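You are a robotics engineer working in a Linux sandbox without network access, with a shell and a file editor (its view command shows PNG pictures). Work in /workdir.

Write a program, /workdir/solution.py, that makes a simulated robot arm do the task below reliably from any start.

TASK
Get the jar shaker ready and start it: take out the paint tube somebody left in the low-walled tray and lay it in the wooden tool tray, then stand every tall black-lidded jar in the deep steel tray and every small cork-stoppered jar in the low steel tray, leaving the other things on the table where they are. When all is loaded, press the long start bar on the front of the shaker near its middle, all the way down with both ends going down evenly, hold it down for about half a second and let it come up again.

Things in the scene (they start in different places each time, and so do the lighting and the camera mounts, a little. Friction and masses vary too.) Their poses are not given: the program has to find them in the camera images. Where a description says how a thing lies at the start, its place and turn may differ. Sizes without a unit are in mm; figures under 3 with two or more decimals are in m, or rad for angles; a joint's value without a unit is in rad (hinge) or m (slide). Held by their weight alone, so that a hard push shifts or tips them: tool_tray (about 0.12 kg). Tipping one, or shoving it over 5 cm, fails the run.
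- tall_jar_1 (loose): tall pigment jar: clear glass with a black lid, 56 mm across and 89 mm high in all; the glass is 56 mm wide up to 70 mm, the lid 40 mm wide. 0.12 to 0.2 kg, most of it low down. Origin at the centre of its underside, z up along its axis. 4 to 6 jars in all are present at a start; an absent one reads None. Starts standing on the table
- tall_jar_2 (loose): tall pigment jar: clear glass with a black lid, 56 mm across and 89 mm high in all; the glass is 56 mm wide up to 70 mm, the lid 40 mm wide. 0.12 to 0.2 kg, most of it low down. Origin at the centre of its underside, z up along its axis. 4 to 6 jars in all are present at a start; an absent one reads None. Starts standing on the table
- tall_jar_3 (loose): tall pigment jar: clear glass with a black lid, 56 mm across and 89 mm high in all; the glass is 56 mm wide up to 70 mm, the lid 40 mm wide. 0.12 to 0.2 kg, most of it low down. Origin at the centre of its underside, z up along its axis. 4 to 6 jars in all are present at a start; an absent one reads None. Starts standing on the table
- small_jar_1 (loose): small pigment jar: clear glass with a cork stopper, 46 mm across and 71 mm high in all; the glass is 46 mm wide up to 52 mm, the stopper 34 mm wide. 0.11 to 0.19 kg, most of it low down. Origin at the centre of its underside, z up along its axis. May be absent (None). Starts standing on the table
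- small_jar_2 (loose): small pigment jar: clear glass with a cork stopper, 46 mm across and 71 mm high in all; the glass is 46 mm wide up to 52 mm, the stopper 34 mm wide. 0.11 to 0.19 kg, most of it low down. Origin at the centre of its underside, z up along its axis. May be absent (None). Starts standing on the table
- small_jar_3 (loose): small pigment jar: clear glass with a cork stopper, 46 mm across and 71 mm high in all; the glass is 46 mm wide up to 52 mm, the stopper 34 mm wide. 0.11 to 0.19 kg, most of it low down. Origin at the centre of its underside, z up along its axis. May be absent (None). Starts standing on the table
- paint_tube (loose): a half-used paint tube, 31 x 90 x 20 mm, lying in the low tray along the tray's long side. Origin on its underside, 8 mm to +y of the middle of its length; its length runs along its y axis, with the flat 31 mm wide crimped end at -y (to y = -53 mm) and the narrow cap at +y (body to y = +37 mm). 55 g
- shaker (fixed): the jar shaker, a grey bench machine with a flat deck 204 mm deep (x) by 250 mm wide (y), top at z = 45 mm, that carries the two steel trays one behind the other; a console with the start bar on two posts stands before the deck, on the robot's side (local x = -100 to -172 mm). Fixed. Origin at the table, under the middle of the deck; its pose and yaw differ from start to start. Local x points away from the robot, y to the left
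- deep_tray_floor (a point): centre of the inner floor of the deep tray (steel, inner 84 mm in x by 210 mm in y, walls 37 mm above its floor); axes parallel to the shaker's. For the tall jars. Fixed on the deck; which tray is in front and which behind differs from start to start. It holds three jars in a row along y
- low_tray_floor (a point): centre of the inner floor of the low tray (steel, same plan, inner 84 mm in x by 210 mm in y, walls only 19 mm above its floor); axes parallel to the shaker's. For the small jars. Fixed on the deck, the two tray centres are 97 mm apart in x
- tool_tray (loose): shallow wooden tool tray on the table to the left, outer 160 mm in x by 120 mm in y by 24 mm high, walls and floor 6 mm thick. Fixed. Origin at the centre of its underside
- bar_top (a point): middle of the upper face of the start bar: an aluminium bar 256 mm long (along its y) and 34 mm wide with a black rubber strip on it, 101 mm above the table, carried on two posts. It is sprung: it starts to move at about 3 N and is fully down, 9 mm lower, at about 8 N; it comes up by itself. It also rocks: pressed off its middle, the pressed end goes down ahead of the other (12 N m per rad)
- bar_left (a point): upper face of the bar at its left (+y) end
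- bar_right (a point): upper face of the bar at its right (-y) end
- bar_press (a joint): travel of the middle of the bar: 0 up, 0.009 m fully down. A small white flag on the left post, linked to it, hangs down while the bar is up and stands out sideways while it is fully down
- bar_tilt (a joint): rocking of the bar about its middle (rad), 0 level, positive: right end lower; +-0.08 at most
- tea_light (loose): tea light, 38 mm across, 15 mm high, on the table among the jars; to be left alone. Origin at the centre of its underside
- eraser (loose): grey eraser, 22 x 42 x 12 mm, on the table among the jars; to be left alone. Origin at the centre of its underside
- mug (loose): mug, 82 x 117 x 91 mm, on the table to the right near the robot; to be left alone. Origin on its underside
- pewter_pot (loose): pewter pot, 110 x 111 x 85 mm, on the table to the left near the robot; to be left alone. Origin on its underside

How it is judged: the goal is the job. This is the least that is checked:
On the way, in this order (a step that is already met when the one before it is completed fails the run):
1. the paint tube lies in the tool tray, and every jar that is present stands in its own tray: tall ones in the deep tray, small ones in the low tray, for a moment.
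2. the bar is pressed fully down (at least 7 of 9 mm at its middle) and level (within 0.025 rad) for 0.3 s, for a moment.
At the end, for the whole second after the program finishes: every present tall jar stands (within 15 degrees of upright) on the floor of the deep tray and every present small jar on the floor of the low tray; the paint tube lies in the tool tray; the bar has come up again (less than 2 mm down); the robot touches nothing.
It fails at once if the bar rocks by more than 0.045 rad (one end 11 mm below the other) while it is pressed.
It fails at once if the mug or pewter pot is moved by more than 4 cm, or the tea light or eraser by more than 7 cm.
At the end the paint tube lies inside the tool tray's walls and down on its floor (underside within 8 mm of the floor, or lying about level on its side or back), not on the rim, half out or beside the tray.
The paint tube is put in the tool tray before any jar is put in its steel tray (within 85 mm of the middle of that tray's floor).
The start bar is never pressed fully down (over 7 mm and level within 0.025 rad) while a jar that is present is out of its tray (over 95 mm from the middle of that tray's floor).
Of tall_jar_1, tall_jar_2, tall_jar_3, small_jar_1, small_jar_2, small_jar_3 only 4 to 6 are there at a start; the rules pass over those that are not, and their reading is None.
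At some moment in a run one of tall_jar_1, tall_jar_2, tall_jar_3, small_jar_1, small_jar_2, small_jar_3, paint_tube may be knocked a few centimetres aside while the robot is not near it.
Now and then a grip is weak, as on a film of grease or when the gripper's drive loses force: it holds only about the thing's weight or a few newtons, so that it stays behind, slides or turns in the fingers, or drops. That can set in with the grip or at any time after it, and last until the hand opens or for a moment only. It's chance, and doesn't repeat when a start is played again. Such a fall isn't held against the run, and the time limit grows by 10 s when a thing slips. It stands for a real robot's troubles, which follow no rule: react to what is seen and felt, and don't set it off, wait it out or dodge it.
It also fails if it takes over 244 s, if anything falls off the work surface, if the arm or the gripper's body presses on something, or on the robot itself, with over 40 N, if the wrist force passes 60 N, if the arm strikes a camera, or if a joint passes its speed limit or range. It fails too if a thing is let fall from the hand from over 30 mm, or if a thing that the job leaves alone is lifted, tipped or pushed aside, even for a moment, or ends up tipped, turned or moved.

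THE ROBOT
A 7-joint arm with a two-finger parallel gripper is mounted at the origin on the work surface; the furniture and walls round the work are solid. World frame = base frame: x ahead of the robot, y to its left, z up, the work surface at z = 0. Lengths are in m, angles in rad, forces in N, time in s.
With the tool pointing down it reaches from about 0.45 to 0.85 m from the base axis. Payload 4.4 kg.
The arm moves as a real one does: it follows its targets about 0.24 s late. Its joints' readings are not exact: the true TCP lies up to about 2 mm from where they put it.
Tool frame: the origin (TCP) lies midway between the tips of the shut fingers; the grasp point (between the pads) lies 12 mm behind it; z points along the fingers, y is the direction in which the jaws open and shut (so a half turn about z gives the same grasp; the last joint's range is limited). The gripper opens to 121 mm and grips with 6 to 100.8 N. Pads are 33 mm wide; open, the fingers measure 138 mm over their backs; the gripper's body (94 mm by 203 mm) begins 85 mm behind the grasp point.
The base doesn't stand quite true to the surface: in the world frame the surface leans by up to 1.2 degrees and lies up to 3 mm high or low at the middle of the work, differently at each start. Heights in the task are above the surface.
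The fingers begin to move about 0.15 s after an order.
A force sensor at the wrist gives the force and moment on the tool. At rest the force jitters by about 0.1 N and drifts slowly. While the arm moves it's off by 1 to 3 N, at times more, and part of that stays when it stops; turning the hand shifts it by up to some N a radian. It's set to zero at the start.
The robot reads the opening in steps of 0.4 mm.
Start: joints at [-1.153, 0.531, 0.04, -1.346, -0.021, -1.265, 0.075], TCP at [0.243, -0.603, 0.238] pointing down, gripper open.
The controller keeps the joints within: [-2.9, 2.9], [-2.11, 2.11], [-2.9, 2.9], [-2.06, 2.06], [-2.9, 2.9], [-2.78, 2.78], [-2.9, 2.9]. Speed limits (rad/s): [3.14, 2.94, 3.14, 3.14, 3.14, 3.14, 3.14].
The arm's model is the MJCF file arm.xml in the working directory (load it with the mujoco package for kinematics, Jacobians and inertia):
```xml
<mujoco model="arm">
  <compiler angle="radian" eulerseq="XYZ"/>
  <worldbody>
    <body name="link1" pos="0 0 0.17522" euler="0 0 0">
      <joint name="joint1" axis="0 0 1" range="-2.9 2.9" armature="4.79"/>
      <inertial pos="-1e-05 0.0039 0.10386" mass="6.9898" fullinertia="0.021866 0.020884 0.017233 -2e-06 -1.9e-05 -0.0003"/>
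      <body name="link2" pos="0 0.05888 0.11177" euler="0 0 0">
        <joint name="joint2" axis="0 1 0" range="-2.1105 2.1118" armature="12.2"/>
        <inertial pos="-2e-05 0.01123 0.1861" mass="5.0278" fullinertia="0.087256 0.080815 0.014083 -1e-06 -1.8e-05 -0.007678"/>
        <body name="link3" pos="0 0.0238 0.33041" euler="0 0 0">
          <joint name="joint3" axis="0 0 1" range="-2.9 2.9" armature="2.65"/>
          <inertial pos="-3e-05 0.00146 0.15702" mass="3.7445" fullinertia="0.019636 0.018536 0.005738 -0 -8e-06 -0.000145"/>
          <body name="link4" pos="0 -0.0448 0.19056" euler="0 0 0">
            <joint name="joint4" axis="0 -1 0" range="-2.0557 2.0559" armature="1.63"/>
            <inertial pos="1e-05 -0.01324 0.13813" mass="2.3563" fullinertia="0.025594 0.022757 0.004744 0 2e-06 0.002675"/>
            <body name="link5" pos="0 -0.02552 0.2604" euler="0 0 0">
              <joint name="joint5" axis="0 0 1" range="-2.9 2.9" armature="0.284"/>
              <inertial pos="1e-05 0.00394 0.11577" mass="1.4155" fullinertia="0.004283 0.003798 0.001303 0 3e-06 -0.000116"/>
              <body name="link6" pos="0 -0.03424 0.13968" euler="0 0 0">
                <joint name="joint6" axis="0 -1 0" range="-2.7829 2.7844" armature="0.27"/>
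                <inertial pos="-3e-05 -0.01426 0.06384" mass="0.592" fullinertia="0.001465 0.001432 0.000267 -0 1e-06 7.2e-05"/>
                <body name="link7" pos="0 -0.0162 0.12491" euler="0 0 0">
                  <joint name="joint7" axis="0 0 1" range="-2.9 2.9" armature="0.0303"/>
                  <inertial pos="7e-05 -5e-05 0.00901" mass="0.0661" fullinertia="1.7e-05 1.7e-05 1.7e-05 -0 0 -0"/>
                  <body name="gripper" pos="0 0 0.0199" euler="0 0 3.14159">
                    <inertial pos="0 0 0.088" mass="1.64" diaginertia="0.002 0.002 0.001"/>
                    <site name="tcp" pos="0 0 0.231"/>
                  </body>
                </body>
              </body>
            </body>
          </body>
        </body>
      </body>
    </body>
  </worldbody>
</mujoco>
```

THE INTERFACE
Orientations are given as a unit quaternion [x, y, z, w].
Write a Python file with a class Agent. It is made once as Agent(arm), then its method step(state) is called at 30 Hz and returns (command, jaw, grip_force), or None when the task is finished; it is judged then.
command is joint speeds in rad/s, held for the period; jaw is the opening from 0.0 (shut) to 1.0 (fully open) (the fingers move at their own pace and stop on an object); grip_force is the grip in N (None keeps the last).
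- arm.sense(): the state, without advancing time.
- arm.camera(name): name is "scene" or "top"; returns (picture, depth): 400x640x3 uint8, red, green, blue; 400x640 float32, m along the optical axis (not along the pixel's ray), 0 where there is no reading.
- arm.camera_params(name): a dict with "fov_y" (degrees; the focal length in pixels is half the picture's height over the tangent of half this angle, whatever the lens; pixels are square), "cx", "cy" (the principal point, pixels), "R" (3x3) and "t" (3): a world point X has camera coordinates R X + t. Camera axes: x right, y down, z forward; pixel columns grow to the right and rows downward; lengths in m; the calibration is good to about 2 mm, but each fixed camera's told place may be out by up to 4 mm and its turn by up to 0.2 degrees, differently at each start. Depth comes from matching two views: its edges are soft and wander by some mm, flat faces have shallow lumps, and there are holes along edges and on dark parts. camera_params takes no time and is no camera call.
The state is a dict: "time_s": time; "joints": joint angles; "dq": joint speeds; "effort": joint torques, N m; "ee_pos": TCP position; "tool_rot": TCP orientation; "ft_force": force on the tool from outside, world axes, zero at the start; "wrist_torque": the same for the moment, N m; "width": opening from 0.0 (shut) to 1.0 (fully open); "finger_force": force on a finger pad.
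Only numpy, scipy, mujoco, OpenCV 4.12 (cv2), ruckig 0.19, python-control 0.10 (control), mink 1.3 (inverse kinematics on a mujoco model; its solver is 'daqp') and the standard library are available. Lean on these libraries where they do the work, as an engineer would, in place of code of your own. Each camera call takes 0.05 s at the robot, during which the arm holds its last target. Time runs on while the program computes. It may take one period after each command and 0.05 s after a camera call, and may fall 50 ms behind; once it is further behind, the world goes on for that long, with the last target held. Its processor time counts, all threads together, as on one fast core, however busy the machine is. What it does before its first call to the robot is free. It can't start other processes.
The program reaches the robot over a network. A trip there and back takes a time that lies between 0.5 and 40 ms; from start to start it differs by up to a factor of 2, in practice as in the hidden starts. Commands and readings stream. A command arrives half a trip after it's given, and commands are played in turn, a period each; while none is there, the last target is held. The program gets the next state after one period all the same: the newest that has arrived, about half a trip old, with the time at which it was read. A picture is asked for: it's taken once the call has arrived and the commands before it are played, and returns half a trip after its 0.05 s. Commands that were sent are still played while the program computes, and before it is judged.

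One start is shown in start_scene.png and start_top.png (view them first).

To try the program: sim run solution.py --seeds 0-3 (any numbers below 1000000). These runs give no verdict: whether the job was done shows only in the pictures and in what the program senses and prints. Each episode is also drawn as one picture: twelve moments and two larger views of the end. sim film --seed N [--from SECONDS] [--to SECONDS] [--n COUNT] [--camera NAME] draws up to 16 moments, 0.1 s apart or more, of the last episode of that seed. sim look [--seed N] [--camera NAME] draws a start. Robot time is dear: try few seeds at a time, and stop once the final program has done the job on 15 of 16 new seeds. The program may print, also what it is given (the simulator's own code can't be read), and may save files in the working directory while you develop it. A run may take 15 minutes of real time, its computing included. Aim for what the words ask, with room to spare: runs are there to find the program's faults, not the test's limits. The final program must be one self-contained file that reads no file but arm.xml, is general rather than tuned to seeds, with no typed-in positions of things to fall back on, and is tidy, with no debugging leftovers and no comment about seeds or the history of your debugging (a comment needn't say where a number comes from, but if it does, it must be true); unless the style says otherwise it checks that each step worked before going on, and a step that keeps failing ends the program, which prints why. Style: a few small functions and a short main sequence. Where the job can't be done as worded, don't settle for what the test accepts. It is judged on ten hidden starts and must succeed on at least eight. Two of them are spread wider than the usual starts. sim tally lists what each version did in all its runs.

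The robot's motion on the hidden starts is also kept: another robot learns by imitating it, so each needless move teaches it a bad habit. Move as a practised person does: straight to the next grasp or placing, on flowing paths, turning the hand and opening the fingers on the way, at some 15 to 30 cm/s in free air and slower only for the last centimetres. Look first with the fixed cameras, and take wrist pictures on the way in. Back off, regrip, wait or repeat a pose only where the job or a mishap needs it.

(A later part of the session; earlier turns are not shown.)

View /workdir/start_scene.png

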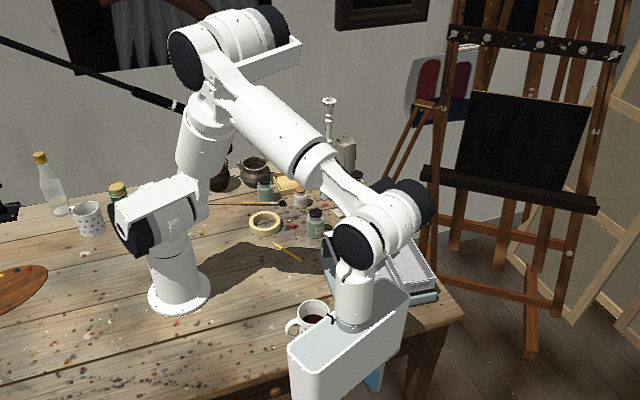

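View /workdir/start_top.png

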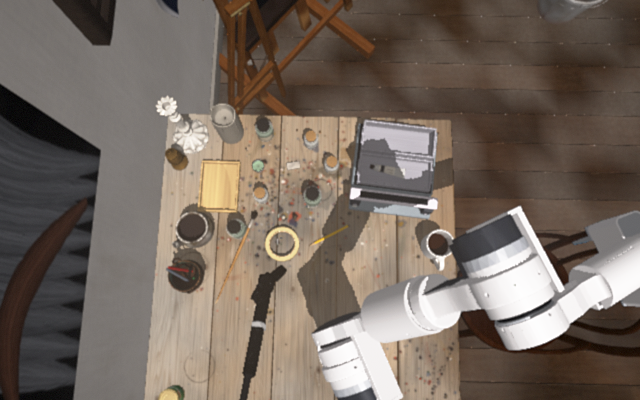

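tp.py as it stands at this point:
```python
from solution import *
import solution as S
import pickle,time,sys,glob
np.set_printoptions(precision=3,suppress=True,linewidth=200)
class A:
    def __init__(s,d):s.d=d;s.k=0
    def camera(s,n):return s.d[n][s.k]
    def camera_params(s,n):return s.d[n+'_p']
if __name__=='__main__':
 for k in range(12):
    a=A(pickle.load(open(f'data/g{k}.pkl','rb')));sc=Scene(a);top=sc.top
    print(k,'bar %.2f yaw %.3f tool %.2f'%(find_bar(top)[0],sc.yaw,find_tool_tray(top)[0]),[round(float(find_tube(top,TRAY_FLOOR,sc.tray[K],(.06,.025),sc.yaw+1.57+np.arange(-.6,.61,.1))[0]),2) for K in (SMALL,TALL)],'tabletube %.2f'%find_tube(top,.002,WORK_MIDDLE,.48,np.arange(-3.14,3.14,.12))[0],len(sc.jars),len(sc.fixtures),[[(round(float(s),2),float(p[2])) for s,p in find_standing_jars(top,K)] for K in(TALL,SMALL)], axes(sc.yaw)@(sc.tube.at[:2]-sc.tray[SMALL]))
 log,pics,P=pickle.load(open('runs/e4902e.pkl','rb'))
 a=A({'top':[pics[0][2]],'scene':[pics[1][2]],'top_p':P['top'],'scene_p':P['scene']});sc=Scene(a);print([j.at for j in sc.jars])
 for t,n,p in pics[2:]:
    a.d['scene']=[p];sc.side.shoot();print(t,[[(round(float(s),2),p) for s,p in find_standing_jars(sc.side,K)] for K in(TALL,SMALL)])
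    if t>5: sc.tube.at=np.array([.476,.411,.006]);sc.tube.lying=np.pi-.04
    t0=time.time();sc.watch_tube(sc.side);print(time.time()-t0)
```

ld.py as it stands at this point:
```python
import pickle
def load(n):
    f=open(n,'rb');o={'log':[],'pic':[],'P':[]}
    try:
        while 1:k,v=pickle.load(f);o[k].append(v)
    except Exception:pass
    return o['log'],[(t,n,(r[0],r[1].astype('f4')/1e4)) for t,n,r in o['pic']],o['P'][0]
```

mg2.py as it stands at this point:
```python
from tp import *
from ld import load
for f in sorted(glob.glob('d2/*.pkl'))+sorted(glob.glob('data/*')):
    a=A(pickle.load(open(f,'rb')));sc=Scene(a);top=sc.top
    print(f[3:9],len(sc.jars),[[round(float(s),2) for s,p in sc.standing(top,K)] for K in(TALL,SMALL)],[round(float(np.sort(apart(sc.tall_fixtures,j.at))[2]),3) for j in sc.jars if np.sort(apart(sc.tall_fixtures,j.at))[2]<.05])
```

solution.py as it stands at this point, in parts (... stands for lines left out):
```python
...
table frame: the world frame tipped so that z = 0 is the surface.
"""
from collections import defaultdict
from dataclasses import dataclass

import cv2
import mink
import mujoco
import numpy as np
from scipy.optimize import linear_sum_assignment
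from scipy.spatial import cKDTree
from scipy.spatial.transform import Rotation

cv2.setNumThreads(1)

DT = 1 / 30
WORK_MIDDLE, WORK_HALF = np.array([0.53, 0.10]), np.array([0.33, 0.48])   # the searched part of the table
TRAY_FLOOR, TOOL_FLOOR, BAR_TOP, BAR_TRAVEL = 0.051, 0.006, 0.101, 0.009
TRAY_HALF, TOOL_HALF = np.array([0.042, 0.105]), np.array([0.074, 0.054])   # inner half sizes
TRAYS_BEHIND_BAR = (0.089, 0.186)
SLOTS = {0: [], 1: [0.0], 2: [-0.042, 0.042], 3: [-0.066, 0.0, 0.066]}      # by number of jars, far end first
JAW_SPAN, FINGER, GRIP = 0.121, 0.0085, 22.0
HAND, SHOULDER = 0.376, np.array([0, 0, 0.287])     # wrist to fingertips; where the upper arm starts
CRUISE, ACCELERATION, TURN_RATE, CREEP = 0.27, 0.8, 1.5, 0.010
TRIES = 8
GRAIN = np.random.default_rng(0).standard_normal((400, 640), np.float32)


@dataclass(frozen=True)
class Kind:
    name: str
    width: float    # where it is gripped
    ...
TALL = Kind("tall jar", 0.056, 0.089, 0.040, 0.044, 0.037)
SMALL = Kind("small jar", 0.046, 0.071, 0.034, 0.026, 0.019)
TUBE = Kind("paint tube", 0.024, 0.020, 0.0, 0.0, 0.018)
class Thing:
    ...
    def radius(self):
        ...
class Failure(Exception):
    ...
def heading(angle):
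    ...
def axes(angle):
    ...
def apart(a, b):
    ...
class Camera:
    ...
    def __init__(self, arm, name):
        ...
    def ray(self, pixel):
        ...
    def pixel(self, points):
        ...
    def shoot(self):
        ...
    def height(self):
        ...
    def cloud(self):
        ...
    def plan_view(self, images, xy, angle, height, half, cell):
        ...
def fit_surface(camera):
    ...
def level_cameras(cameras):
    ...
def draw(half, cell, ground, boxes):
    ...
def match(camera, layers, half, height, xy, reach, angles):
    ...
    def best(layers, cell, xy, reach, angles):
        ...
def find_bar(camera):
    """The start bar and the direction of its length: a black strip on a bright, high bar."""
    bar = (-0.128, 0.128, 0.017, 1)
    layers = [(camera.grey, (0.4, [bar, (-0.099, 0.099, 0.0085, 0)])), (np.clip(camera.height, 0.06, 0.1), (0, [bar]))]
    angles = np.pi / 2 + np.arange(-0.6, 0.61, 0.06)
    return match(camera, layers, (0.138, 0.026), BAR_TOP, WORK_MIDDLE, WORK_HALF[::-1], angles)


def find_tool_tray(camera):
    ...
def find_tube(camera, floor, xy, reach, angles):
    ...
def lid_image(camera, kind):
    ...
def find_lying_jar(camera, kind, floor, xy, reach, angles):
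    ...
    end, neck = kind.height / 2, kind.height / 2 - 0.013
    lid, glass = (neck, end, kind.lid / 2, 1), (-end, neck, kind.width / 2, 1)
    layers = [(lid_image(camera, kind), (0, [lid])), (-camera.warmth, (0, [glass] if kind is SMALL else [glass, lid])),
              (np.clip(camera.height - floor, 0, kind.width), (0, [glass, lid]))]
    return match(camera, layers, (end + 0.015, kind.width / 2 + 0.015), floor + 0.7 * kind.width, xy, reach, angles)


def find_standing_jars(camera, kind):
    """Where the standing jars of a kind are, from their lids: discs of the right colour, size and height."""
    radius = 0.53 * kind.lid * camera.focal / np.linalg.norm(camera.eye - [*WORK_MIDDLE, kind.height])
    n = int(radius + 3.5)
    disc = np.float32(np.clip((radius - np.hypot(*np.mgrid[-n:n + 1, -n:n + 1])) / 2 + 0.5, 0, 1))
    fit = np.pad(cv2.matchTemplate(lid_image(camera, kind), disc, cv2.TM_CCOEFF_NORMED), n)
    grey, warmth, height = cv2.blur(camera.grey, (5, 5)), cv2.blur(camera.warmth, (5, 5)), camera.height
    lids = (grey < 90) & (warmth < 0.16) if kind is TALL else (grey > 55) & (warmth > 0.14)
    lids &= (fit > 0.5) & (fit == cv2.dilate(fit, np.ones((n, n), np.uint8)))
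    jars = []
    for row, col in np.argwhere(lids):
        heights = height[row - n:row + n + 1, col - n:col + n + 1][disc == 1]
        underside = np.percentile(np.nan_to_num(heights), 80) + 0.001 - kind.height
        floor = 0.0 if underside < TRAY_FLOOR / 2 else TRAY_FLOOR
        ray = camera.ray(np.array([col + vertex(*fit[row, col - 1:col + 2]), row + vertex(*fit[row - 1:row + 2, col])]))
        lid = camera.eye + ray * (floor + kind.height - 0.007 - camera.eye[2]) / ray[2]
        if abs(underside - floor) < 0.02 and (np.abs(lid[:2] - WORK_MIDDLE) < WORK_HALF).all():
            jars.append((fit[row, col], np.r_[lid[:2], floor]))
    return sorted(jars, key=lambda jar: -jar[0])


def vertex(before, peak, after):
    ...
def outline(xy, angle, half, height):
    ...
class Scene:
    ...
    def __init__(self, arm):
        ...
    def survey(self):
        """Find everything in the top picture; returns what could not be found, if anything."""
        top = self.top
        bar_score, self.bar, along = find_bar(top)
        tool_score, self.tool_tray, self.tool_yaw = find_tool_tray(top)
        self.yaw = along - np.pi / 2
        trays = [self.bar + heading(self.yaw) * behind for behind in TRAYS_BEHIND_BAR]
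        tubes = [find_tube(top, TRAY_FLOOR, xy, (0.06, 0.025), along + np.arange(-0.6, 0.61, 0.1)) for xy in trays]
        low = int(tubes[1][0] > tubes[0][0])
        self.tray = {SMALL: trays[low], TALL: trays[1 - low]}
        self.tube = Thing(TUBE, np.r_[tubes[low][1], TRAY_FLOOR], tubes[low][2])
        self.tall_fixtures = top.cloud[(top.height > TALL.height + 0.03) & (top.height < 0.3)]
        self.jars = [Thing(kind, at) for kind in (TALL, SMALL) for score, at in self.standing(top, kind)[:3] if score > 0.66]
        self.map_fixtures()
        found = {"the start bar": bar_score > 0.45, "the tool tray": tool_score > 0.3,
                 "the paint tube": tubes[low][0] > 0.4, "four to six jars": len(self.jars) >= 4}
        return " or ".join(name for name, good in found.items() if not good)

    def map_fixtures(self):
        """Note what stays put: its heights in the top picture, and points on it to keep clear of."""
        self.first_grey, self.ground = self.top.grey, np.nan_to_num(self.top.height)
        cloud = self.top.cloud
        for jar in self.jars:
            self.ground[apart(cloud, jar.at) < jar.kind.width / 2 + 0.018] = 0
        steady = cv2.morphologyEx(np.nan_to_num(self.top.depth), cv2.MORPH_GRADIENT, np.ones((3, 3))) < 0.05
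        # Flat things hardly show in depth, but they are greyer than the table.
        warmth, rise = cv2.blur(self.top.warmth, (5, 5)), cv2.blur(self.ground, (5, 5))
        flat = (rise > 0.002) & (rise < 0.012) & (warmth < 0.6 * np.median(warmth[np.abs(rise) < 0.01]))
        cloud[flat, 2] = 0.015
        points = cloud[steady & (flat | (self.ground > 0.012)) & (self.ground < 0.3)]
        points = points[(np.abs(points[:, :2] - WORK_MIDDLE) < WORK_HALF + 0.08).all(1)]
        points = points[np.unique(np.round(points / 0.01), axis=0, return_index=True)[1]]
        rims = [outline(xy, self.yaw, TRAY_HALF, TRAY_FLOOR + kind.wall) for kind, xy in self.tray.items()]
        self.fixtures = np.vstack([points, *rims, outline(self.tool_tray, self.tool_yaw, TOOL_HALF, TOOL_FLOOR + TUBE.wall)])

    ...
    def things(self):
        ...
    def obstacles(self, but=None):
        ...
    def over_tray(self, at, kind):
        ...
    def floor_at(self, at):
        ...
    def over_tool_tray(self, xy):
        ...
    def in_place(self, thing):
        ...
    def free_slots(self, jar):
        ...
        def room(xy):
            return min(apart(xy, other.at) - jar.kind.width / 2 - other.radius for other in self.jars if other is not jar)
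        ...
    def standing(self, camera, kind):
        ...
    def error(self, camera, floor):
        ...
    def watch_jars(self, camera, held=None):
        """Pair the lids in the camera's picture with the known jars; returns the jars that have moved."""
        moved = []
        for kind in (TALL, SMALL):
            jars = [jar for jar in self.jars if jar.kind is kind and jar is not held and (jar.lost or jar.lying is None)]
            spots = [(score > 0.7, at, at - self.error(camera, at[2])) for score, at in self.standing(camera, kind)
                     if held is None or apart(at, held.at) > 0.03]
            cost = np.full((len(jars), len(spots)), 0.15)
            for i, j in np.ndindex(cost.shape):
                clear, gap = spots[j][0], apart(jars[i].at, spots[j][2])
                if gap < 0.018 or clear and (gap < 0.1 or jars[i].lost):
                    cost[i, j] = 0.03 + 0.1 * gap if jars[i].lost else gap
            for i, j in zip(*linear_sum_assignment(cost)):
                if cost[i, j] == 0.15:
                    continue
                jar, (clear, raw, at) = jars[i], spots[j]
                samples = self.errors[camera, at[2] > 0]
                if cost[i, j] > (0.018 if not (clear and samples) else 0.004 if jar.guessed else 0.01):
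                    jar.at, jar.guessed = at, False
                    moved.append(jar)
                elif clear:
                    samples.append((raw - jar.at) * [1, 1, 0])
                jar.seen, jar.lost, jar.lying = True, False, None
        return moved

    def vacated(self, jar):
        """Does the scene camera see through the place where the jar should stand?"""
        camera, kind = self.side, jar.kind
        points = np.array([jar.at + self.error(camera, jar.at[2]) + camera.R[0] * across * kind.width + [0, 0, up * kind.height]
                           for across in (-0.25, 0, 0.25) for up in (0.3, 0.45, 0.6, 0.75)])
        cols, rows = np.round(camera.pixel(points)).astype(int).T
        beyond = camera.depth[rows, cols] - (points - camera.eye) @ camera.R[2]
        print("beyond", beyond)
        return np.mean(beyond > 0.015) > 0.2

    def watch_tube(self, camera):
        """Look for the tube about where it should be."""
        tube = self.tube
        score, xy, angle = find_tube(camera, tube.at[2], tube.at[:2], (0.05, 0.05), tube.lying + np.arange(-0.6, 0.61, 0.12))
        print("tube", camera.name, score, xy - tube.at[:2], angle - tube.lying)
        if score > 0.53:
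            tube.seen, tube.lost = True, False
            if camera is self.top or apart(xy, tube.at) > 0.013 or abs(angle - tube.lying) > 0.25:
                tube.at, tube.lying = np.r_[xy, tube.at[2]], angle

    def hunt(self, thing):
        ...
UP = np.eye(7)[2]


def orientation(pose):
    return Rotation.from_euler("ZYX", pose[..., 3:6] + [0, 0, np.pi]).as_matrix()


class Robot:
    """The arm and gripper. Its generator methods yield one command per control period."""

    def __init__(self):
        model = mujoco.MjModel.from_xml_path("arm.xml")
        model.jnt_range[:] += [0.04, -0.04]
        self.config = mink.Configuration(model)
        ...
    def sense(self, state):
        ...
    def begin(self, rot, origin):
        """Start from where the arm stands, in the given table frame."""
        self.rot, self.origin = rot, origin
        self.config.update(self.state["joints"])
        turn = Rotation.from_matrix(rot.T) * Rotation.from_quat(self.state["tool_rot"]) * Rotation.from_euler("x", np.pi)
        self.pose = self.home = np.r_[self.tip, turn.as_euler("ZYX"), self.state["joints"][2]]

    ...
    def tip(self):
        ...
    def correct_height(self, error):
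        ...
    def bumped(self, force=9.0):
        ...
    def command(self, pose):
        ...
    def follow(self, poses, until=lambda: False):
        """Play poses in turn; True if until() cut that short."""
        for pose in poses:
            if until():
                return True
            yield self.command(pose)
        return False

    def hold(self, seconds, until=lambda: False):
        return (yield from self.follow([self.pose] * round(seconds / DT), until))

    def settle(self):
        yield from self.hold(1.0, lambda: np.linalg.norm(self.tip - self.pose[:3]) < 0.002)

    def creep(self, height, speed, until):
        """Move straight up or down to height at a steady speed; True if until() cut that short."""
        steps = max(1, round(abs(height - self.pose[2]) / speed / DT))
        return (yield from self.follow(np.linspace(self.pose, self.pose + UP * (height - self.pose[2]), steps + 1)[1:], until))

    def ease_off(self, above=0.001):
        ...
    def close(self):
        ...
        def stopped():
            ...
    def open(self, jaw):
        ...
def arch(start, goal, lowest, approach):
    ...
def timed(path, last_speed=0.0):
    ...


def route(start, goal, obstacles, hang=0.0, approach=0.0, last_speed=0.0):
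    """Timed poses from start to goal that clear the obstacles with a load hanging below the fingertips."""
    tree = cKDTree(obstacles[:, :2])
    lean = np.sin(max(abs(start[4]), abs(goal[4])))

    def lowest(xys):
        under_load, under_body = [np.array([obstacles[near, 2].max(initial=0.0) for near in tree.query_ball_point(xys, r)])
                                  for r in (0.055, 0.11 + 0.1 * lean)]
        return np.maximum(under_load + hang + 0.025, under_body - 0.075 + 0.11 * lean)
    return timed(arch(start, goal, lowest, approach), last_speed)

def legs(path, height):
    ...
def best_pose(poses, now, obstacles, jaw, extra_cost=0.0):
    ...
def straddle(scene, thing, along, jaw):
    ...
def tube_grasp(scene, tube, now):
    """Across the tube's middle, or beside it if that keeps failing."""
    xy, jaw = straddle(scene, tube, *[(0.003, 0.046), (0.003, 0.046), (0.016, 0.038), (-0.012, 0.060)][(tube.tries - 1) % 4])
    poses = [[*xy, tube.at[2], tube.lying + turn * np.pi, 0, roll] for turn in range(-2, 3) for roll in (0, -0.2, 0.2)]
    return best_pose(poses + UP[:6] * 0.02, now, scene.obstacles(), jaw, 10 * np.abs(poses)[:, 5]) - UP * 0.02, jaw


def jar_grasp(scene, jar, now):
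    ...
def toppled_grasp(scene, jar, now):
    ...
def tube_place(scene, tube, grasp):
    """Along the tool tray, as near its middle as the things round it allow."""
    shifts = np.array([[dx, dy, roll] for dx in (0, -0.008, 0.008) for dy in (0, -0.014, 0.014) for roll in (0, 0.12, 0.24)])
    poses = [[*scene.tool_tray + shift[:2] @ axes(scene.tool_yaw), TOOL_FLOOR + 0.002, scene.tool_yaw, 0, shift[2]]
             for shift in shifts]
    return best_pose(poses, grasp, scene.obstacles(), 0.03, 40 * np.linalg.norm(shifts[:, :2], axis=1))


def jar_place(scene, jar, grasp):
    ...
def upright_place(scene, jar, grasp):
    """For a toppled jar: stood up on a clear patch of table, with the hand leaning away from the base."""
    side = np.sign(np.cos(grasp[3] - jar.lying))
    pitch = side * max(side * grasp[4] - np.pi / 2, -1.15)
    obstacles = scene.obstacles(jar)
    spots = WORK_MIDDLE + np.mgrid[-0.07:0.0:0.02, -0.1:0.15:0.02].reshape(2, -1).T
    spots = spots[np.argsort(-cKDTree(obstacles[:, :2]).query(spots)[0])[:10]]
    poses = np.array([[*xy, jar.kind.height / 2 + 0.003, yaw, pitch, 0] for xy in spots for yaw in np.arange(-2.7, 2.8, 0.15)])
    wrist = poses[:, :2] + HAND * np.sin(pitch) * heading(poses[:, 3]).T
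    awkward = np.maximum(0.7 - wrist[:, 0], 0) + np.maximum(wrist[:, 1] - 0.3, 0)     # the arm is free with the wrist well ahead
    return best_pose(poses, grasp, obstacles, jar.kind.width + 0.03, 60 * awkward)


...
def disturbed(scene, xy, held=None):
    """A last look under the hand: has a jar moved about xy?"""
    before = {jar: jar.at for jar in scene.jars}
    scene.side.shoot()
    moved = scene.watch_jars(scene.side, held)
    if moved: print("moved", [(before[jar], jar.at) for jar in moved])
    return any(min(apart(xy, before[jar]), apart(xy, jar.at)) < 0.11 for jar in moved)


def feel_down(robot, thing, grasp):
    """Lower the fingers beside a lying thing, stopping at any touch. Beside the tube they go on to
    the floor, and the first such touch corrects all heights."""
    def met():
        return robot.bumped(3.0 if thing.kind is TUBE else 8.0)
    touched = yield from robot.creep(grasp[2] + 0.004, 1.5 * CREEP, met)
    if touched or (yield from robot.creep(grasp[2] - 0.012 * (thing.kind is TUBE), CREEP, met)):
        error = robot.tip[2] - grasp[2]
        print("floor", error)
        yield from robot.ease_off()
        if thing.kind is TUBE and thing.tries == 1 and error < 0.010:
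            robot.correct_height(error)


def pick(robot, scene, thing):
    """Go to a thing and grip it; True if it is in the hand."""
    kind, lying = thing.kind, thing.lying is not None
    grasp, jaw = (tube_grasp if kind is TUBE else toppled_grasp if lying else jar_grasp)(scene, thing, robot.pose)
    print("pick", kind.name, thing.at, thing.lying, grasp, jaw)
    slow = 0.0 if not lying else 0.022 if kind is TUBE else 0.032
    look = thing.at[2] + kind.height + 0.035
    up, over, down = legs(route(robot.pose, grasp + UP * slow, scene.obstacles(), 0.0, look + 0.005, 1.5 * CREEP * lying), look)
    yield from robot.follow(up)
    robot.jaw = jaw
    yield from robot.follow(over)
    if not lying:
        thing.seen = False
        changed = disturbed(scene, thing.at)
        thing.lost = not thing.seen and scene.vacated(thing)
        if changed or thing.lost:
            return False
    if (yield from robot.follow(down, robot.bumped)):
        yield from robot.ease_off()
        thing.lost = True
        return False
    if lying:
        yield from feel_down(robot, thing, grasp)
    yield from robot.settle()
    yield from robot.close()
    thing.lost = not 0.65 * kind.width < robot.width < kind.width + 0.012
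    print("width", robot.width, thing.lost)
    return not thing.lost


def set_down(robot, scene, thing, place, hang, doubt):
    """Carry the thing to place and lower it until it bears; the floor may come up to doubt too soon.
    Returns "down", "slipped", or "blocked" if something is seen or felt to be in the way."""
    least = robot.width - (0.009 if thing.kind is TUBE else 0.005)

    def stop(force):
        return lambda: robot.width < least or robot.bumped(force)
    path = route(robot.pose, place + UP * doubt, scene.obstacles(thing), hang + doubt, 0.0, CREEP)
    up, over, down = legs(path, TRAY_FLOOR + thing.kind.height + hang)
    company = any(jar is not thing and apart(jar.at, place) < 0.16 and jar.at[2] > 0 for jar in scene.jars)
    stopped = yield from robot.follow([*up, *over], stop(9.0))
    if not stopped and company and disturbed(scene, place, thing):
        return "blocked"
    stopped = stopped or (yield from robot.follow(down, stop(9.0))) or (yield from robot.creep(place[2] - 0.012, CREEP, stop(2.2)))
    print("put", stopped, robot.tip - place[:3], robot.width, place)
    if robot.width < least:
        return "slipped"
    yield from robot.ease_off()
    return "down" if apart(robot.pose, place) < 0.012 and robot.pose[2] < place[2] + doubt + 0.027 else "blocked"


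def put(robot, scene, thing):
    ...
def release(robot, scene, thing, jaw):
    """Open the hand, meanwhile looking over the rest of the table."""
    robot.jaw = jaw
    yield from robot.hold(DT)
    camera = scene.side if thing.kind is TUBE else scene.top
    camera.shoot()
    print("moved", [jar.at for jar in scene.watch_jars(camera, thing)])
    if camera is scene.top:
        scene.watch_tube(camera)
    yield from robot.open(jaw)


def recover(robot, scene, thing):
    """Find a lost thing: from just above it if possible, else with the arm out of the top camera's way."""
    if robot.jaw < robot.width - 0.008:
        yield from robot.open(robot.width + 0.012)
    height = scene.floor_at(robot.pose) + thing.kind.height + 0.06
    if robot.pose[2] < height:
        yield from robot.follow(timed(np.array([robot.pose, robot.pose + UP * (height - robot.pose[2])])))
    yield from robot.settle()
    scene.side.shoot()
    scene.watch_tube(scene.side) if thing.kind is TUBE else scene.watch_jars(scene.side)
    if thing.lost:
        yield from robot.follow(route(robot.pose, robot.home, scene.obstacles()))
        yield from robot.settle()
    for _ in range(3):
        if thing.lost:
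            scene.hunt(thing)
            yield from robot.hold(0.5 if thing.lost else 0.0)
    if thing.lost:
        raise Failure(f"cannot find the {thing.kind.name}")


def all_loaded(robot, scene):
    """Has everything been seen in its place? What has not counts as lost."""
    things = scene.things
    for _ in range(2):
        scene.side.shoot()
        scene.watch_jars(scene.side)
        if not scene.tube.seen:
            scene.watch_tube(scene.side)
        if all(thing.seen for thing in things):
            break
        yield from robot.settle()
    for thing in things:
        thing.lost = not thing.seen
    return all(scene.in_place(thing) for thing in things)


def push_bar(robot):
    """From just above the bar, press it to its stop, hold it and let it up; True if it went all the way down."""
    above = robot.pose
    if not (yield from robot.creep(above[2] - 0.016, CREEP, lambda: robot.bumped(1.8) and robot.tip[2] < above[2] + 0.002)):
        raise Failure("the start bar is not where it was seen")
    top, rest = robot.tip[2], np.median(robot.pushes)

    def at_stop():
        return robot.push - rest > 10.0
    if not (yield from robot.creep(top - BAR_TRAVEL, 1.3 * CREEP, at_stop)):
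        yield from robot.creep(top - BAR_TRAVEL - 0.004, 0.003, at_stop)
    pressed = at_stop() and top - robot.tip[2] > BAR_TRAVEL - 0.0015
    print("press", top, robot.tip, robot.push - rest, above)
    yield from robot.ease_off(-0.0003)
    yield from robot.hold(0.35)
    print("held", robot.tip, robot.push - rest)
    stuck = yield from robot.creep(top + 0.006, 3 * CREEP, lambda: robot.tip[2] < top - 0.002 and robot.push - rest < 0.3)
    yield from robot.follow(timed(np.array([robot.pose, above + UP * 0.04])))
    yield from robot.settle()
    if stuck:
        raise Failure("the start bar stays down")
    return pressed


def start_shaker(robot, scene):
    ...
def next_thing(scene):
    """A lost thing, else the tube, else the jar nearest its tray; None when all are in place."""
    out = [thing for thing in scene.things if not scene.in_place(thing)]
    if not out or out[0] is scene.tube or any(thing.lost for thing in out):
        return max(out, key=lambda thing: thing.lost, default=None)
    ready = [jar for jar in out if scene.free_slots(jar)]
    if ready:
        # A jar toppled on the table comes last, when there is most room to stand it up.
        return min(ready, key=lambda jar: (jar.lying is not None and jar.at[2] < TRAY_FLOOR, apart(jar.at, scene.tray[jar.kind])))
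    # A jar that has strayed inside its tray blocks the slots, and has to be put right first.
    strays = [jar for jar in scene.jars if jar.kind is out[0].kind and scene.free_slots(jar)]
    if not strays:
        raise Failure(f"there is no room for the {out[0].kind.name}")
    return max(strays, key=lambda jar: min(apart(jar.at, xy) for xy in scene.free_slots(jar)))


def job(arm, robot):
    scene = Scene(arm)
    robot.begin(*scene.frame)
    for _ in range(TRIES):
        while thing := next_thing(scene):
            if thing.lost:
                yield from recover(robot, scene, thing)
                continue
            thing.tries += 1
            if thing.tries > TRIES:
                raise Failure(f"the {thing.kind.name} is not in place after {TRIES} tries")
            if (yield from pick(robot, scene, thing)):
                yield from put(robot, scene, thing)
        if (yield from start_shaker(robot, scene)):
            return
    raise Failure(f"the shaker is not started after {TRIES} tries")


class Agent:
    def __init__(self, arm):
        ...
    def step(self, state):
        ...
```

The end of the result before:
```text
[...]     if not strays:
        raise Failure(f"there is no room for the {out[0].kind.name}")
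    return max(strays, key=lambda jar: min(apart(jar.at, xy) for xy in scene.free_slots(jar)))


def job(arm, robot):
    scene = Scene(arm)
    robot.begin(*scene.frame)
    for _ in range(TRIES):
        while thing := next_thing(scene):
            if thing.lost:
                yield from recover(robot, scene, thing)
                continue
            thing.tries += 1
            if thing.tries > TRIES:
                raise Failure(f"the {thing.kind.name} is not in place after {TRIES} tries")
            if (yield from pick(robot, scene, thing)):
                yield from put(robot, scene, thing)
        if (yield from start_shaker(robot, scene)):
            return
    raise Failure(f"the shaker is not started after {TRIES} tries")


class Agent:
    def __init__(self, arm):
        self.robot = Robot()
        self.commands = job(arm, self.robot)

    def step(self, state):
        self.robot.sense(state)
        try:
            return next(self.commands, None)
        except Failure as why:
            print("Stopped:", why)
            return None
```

```bash
cd /workdir; cat > tune.py <<'E'
from tp import *
from ld import load
D=[]
for f in sorted(glob.glob('runs/*.pk')):
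  log,pics,P=load(f)
  a=A({'top':[pics[0][2]],'scene':[pics[1][2]],'top_p':P['top'],'scene_p':P['scene']});sc=Scene(a);c=sc.side
  base=np.median(c.warmth[abs(c.height)<.01])
  for t,n,p in [q for q in pics[2:] if q[1]=='scene'][:3]:
    a.d[n]=[p];c.shoot()
    for j in sc.jars:
      u=c.pixel((j.at+[0,0,j.kind.height-.005])[None])[0].round().astype(int);w=np.s_[u[1]-14:u[1]+15,u[0]-14:u[0]+15]
      if abs(np.nanmedian(c.height[u[1]-3:u[1]+3,u[0]-3:u[0]+3])-j.kind.height+.005)<.015:
        D.append((j.kind,c.warmth[w],c.grey[w],base,lid_image(c,j.kind)[w],c.focal/np.linalg.norm(c.eye-[*WORK_MIDDLE,.08])))
print(len(D),np.round(np.unique([d[3] for d in D]),2))
def sc_(im,r,asp):
    n=int(r+3.5);y,x=np.mgrid[-n:n+1,-n:n+1];disc=np.float32(np.clip((r-np.hypot(x,y/asp))/2+.5,0,1))
    return cv2.matchTemplate(np.float32(im),disc,cv2.TM_CCOEFF_NORMED).max()
for asp in(1,.85,.75):
  for k in(.53,.48,.44):
    print(asp,k,'tall',np.percentile([sc_(d[4],k*.04*d[5],asp) for d in D if d[0] is TALL],[10,50]),'small',[np.percentile([sc_(np.maximum(np.minimum(d[1],.58-d[1])-(b*d[3] if b else .09),0)*np.clip(d[2]/50-.8,0,1),k*.034*d[5],asp) for d in D if d[0] is SMALL],[10,50]) for b in(0,1,1.2)])
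E
python tune.py 2>/dev/null| sed 's/array//g'
```

```text
95 [0.09 0.09 0.09 0.09 0.1  0.11 0.11 0.12]
1 0.53 tall [0.665 0.772] small [([0.507, 0.673]), ([0.507, 0.685]), ([0.508, 0.694])]
1 0.48 tall [0.743 0.834] small [([0.567, 0.753]), ([0.567, 0.754]), ([0.553, 0.762])]
1 0.44 tall [0.754 0.837] small [([0.599, 0.784]), ([0.603, 0.797]), ([0.582, 0.801])]
0.85 0.53 tall [0.731 0.816] small [([0.565, 0.717]), ([0.557, 0.738]), ([0.543, 0.759])]
0.85 0.48 tall [0.765 0.851] small [([0.602, 0.799]), ([0.607, 0.821]), ([0.601, 0.821])]
0.85 0.44 tall [0.744 0.838] small [([0.613, 0.825]), ([0.605, 0.836]), ([0.592, 0.844])]
0.75 0.53 tall [0.752 0.835] small [([0.552, 0.76 ]), ([0.543, 0.782]), ([0.529, 0.798])]
0.75 0.48 tall [0.76  0.846] small [([0.614, 0.831]), ([0.6  , 0.837]), ([0.593, 0.853])]
0.75 0.44 tall [0.713 0.79 ] small [([0.624, 0.816]), ([0.612, 0.839]), ([0.566, 0.844])]
```

```bash
cd /workdir; python - <<'E'
import re
s=open('solution.py').read()
def rep(a,b):
    global s
    assert s.count(a)==1,a
    s=s.replace(a,b)
def cut(a,b,new):
    global s
    i=s.index(a);j=s.index(b,i);s=s[:i]+new+s[j:]
cut("def find_standing_jars","    fit = np.pad",'''def lid_pattern(camera, kind):
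    """A lid's outline in the camera's picture: a disc, flattened as the view slants."""
    sight = camera.eye - [*WORK_MIDDLE, kind.height]
    distance = np.linalg.norm(sight)
    radius = 0.49 * kind.lid * camera.focal / distance
    flattening = (sight[2] + 0.22 * np.linalg.norm(sight[:2])) / distance
    n = int(radius + 3.5)
    rows, cols = np.mgrid[-n:n + 1, -n:n + 1]
    return np.float32(np.clip((radius - np.hypot(rows / flattening, cols)) / 2 + 0.5, 0, 1))


def find_standing_jars(camera, kind):
    """(score, position) of the standing jars of a kind, best first: lids of the right colour, size and height."""
    disc = lid_pattern(camera, kind)
    n = len(disc) // 2
''')
s=re.sub(r'\n *(if moved: )?print\((?:"(?:beyond|tube|hunt|moved|floor|pick|width|put|press|held)", (?!\[jar.at for jar in scene.watch)|spots).*',"",s)
rep('''    print("moved", [jar.at for jar in scene.watch_jars(camera, thing)])''',"    scene.watch_jars(camera, thing)")
rep("""                    moved.append(jar)
""","""                    moved.append(jar)
                    print(f"A {kind.name} has moved.")
""")
rep("""    if (yield from robot.follow(down, robot.bumped)):""","""    yield from robot.hold(1.0, lambda: robot.width > jaw - 0.02)
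    if (yield from robot.follow(down, robot.bumped)):""")
rep("""        yield from robot.creep(top - BAR_TRAVEL - 0.004, 0.003, at_stop)
    pressed = at_stop() and top - robot.tip[2] > BAR_TRAVEL - 0.0015
""","""        yield from robot.creep(top - 2 * BAR_TRAVEL, 0.003, at_stop)
    bottom = robot.tip[2]
    pressed = at_stop() and top - bottom > BAR_TRAVEL - 0.0015
""")
rep("""    stuck = yield from robot.creep(top + 0.006, 3 * CREEP, lambda: robot.tip[2] < top - 0.002 and robot.push - rest < 0.3)
""","""
    def stays_down():
        return robot.tip[2] < bottom + BAR_TRAVEL - 0.002 and robot.push - rest < 0.3
    stuck = yield from robot.creep(bottom + BAR_TRAVEL + 0.006, 3 * CREEP, stays_down)
""")
rep("""            return
    raise Failure(f"the shaker""","""            print(f"The tube is in the tool tray, {len(scene.jars)} jars are loaded and the bar has been pressed.")
            return
    raise Failure(f"the shaker""")
rep("""    scene.side.shoot()
    scene.watch_tube(scene.side) if thing.kind is TUBE else scene.watch_jars(scene.side)
    if thing.lost:
""","""    scene.side.shoot()
    (scene.watch_tube if thing.kind is TUBE else scene.watch_jars)(scene.side)
    if thing.lost:
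        print(f"Searching for the {thing.kind.name}.")
""")
rep("""    things = scene.things
""","");s=s.replace("for thing in things","for thing in scene.things")
rep("""    def hold(self, seconds, until=lambda: False):
        return (yield from self.follow([self.pose] * round(seconds / DT), until))""","""    def hold(self, seconds, until=lambda: False):
        yield from self.follow([self.pose] * round(seconds / DT), until)""")
rep("""GRAIN = np.random.default_rng(0).standard_normal((400, 640), np.float32)""","""GRAIN = np.random.default_rng(0).standard_normal((400, 640), np.float32)    # fixed noise for match()""")
rep("""import numpy as np
""","""import numpy as np
""")
# long lines
rep("""    layers = [(camera.grey, (0.4, [bar, (-0.099, 0.099, 0.0085, 0)])), (np.clip(camera.height, 0.06, 0.1), (0, [bar]))]""","""    strip = (-0.099, 0.099, 0.0085, 0)
    layers = [(camera.grey, (0.4, [bar, strip])), (np.clip(camera.height, 0.06, 0.1), (0, [bar]))]""")
rep("""        return (yield from self.follow(np.linspace(self.pose, self.pose + UP * (height - self.pose[2]), steps + 1)[1:], until))""","""        return (yield from self.follow(np.linspace(self.pose, at_height(self.pose, height), steps + 1)[1:], until))""")
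rep("robot.pose + UP * (height - robot.pose[2])","at_height(robot.pose, height)")
rep("class Robot:","def at_height(pose, height):\n    return pose + UP * (height - pose[2])\n\n\nclass Robot:")
rep("""    xy, jaw = straddle(scene, tube, *[(0.003, 0.046), (0.003, 0.046), (0.016, 0.038), (-0.012, 0.060)][(tube.tries - 1) % 4])
    poses = [[*xy, tube.at[2], tube.lying + turn * np.pi, 0, roll] for turn in range(-2, 3) for roll in (0, -0.2, 0.2)]
    return best_pose(poses + UP[:6] * 0.02, now, scene.obstacles(), jaw, 10 * np.abs(poses)[:, 5]) - UP * 0.02, jaw""","""    along, jaw = [(0.003, 0.046), (0.003, 0.046), (0.016, 0.038), (-0.012, 0.060)][(tube.tries - 1) % 4]
    xy, jaw = straddle(scene, tube, along, jaw)
    poses = [[*xy, tube.at[2] + TUBE.height, tube.lying + turn * np.pi, 0, roll]
             for turn in range(-2, 3) for roll in (0, -0.2, 0.2)]
    return at_height(best_pose(poses, now, scene.obstacles(), jaw, 10 * np.abs(poses)[:, 5]), tube.at[2]), jaw""")
rep("""    up, over, down = legs(route(robot.pose, grasp + UP * slow, scene.obstacles(), 0.0, look + 0.005, 1.5 * CREEP * lying), look)""","""    path = route(robot.pose, grasp + UP * slow, scene.obstacles(), 0.0, look + 0.005, 1.5 * CREEP if lying else 0.0)
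    up, over, down = legs(path, look)""")
rep("else 0.032\n","else 0.032     # how far down the fingers feel their way\n")
rep("""    stopped = stopped or (yield from robot.follow(down, stop(9.0))) or (yield from robot.creep(place[2] - 0.012, CREEP, stop(2.2)))""","""    if not stopped and not (yield from robot.follow(down, stop(9.0))):
        yield from robot.creep(place[2] - 0.012, CREEP, stop(2.2))""")
rep("""    poses = np.array([[*xy, jar.kind.height / 2 + 0.003, yaw, pitch, 0] for xy in spots for yaw in np.arange(-2.7, 2.8, 0.15)])""","""    poses = np.array([[*xy, jar.kind.height / 2 + 0.003, yaw, pitch, 0]
                      for xy in spots for yaw in np.arange(-2.7, 2.8, 0.15)])""")
rep("0.3, 0)     # the arm is free with the wrist well ahead","0.3, 0)")
rep("""    shifts = np.array([[dx, dy, roll] for dx in (0, -0.008, 0.008) for dy""","""    shifts = np.array([[dx, dy, roll]
                       for dx in (0, -0.008, 0.008) for dy""")
rep("""        return min(ready, key=lambda jar: (jar.lying is not None and jar.at[2] < TRAY_FLOOR, apart""","""        return min(ready, key=lambda jar: (jar.lying is not None and jar.at[2] < TRAY_FLOOR,
                                           apart""")
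rep("""    if not (yield from robot.creep(above[2] - 0.016, CREEP, lambda: robot.bumped(1.8) and robot.tip[2] < above[2] + 0.002)):""","""
    def met():
        return robot.bumped(1.8) and robot.tip[2] < above[2] + 0.002
    if not (yield from robot.creep(above[2] - 0.016, CREEP, met)):""")
rep("""        under_load, under_body = [np.array([obstacles[near, 2].max(initial=0.0) for near in tree.query_ball_point(xys, r)])
                                  for r in (0.055, 0.11 + 0.1 * lean)]
        return np.maximum(under_load + hang + 0.025, under_body - 0.075 + 0.11 * lean)""","""        \"\"\"The least height of the fingertips, for the load and for the gripper's body.\"\"\"
        return np.maximum(tallest(xys, 0.055) + hang + 0.025, tallest(xys, 0.11 + 0.1 * lean) - 0.075 + 0.11 * lean)""")
rep("""    def lowest(xys):""","""    def tallest(xys, radius):
        return np.array([obstacles[near, 2].max(initial=0.0) for near in tree.query_ball_point(xys, radius)])

    def lowest(xys):""")
rep("""        turn = Rotation.from_matrix(rot.T) * Rotation.from_quat(self.state["tool_rot"]) * Rotation.from_euler("x", np.pi)
        self.pose = self.home = np.r_[self.tip, turn.as_euler("ZYX"), self.state["joints"][2]]""","""        turn = Rotation.from_matrix(rot.T) * Rotation.from_quat(self.state["tool_rot"])
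        angles = (turn * Rotation.from_euler("x", np.pi)).as_euler("ZYX")
        self.pose = self.home = np.r_[self.tip, angles, self.state["joints"][2]]""")
rep("""        points = np.array([jar.at + self.error(camera, jar.at[2]) + camera.R[0] * across""","""        foot = jar.at + self.error(camera, jar.at[2])
        points = np.array([foot + camera.R[0] * across""")
rep("""        score, xy, angle = find_tube(camera, tube.at[2], tube.at[:2], (0.05, 0.05), tube.lying + np.arange(-0.6, 0.61, 0.12))""","""        score, xy, angle = find_tube(camera, tube.at[2], tube.at[:2], 0.05, tube.lying + np.arange(-0.6, 0.61, 0.12))""")
rep("""        self.fixtures = np.vstack([points, *rims, outline(self.tool_tray, self.tool_yaw, TOOL_HALF, TOOL_FLOOR + TUBE.wall)])""","""        rims.append(outline(self.tool_tray, self.tool_yaw, TOOL_HALF, TOOL_FLOOR + TUBE.wall))
        self.fixtures = np.vstack([points, *rims])""")
rep("""        self.jars = [Thing(kind, at) for kind in (TALL, SMALL) for score""","""        self.jars = [Thing(kind, at) for kind in (TALL, SMALL)
                     for score""")
rep("""            return min(apart(xy, other.at) - jar.kind.width / 2 - other.radius for other in self.jars if other is not jar)""","""            return min(apart(xy, other.at) - other.radius for other in self.jars if other is not jar) - jar.kind.width / 2""")
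open('solution.py','w').write(s)
E
grep -n "print(" solution.py; awk 'length>122{print FNR": "length}' solution.py; wc -l solution.py; python -m pyflakes solution.py 2>&1|head; python mg2.py | awk '{printf "%s | ", $0} NR%2==0{print ""}'
```

```text
386:                    print(f"A {kind.name} has moved.")
777:        print(f"The {kind.name} {'slipped' if outcome == 'slipped' else 'is blocked'}.")
822:        print(f"Searching for the {thing.kind.name}.")
923:            print(f"The tube is in the tool tray, {len(scene.jars)} jars are loaded and the bar has been pressed.")
938:            print("Stopped:", why)
209: 125
939 solution.py
15bcbc 5 [[0.95, 0.94], [0.95, 0.95, 0.94]] [] | 167eaf 4 [[0.93, 0.92], [0.97, 0.93]] [] | 
24fe03 6 [[0.97, 0.94, 0.94], [0.93, 0.89, 0.88]] [] | 294b86 4 [[0.95, 0.92], [0.93, 0.89]] [] | 
441021 4 [[0.97], [0.97, 0.96, 0.9]] [] | 46c00c 5 [[0.93, 0.92], [0.95, 0.94, 0.84]] [] | 
4f8de5 5 [[0.95, 0.94], [0.94, 0.93, 0.91]] [] | 510f6f 4 [[0.93, 0.9], [0.87, 0.86]] [] | 
5769bb 4 [[0.95, 0.95], [0.96, 0.88]] [] | 615e0b 6 [[0.94, 0.93, 0.9], [0.92, 0.91, 0.88]] [] | 
797763 6 [[0.92, 0.92, 0.91], [0.95, 0.93, 0.91]] [] | 8a6c99 5 [[0.92, 0.91], [0.95, 0.95, 0.86]] [] | 
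8fa415 6 [[0.96, 0.95, 0.92], [0.95, 0.89, 0.86]] [] | a124cc 6 [[0.95, 0.95, 0.91], [0.94, 0.93, 0.87]] [] | 
aaa1c7 5 [[0.96, 0.96], [0.94, 0.93, 0.88]] [] | ab431d 5 [[0.96, 0.94], [0.96, 0.92, 0.91]] [] | 
ab7933 4 [[0.92, 0.92], [0.94, 0.9]] [] | b415df 5 [[0.92, 0.92, 0.88], [0.95, 0.88]] [] | 
b4ed6c 5 [[0.95, 0.94, 0.88], [0.95, 0.92]] [] | bac3a5 6 [[0.94, 0.92, 0.92], [0.93, 0.93, 0.92]] [] | 
bc8662 4 [[0.91, 0.87], [0.94, 0.94]] [] | c3c78a 5 [[0.93, 0.93], [0.96, 0.92, 0.91]] [] | 
cb5403 4 [[0.93, 0.91], [0.94, 0.91]] [] | e1127d 5 [[0.92, 0.91], [0.95, 0.93, 0.92]] [] | 
e11a56 4 [[0.93, 0.91, 0.91], [0.95]] [] | e2d96a 5 [[0.92, 0.91, 0.89, 0.58], [0.96, 0.95]] [] | 
ece769 4 [[0.93, 0.92, 0.9], [0.94]] [] | f0e768 6 [[0.88, 0.88, 0.87], [0.94, 0.94, 0.89]] [] | 
f5bef3 4 [[0.88], [0.9, 0.89, 0.89]] [] | ff0cff 4 [[0.96, 0.95, 0.92], [0.94]] [] | 
a/g0.p 4 [[0.94, 0.93], [0.95, 0.91]] [] | a/g1.p 6 [[0.93, 0.93, 0.92], [0.93, 0.92, 0.83]] [] | 
a/g10. 5 [[0.97, 0.95], [0.96, 0.94, 0.92]] [] | a/g11. 4 [[0.92, 0.91], [0.93, 0.93]] [] | 
a/g2.p 4 [[0.96, 0.94], [0.94, 0.93]] [] | a/g3.p 4 [[0.94, 0.92], [0.89, 0.84]] [] | 
a/g4.p 4 [[0.93], [0.95, 0.92, 0.91]] [] | a/g5.p 6 [[0.93, 0.93, 0.93], [0.94, 0.89, 0.87]] [] | 
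a/g6.p 6 [[0.96, 0.96, 0.94], [0.93, 0.93, 0.91]] [] | a/g7.p 5 [[0.94, 0.92], [0.94, 0.92, 0.91]] [] | 
a/g8.p 5 [[0.95, 0.94, 0.93], [0.94, 0.91]] [] | a/g9.p 4 [[0.96, 0.95, 0.93], [0.9]] [0.048] |
```

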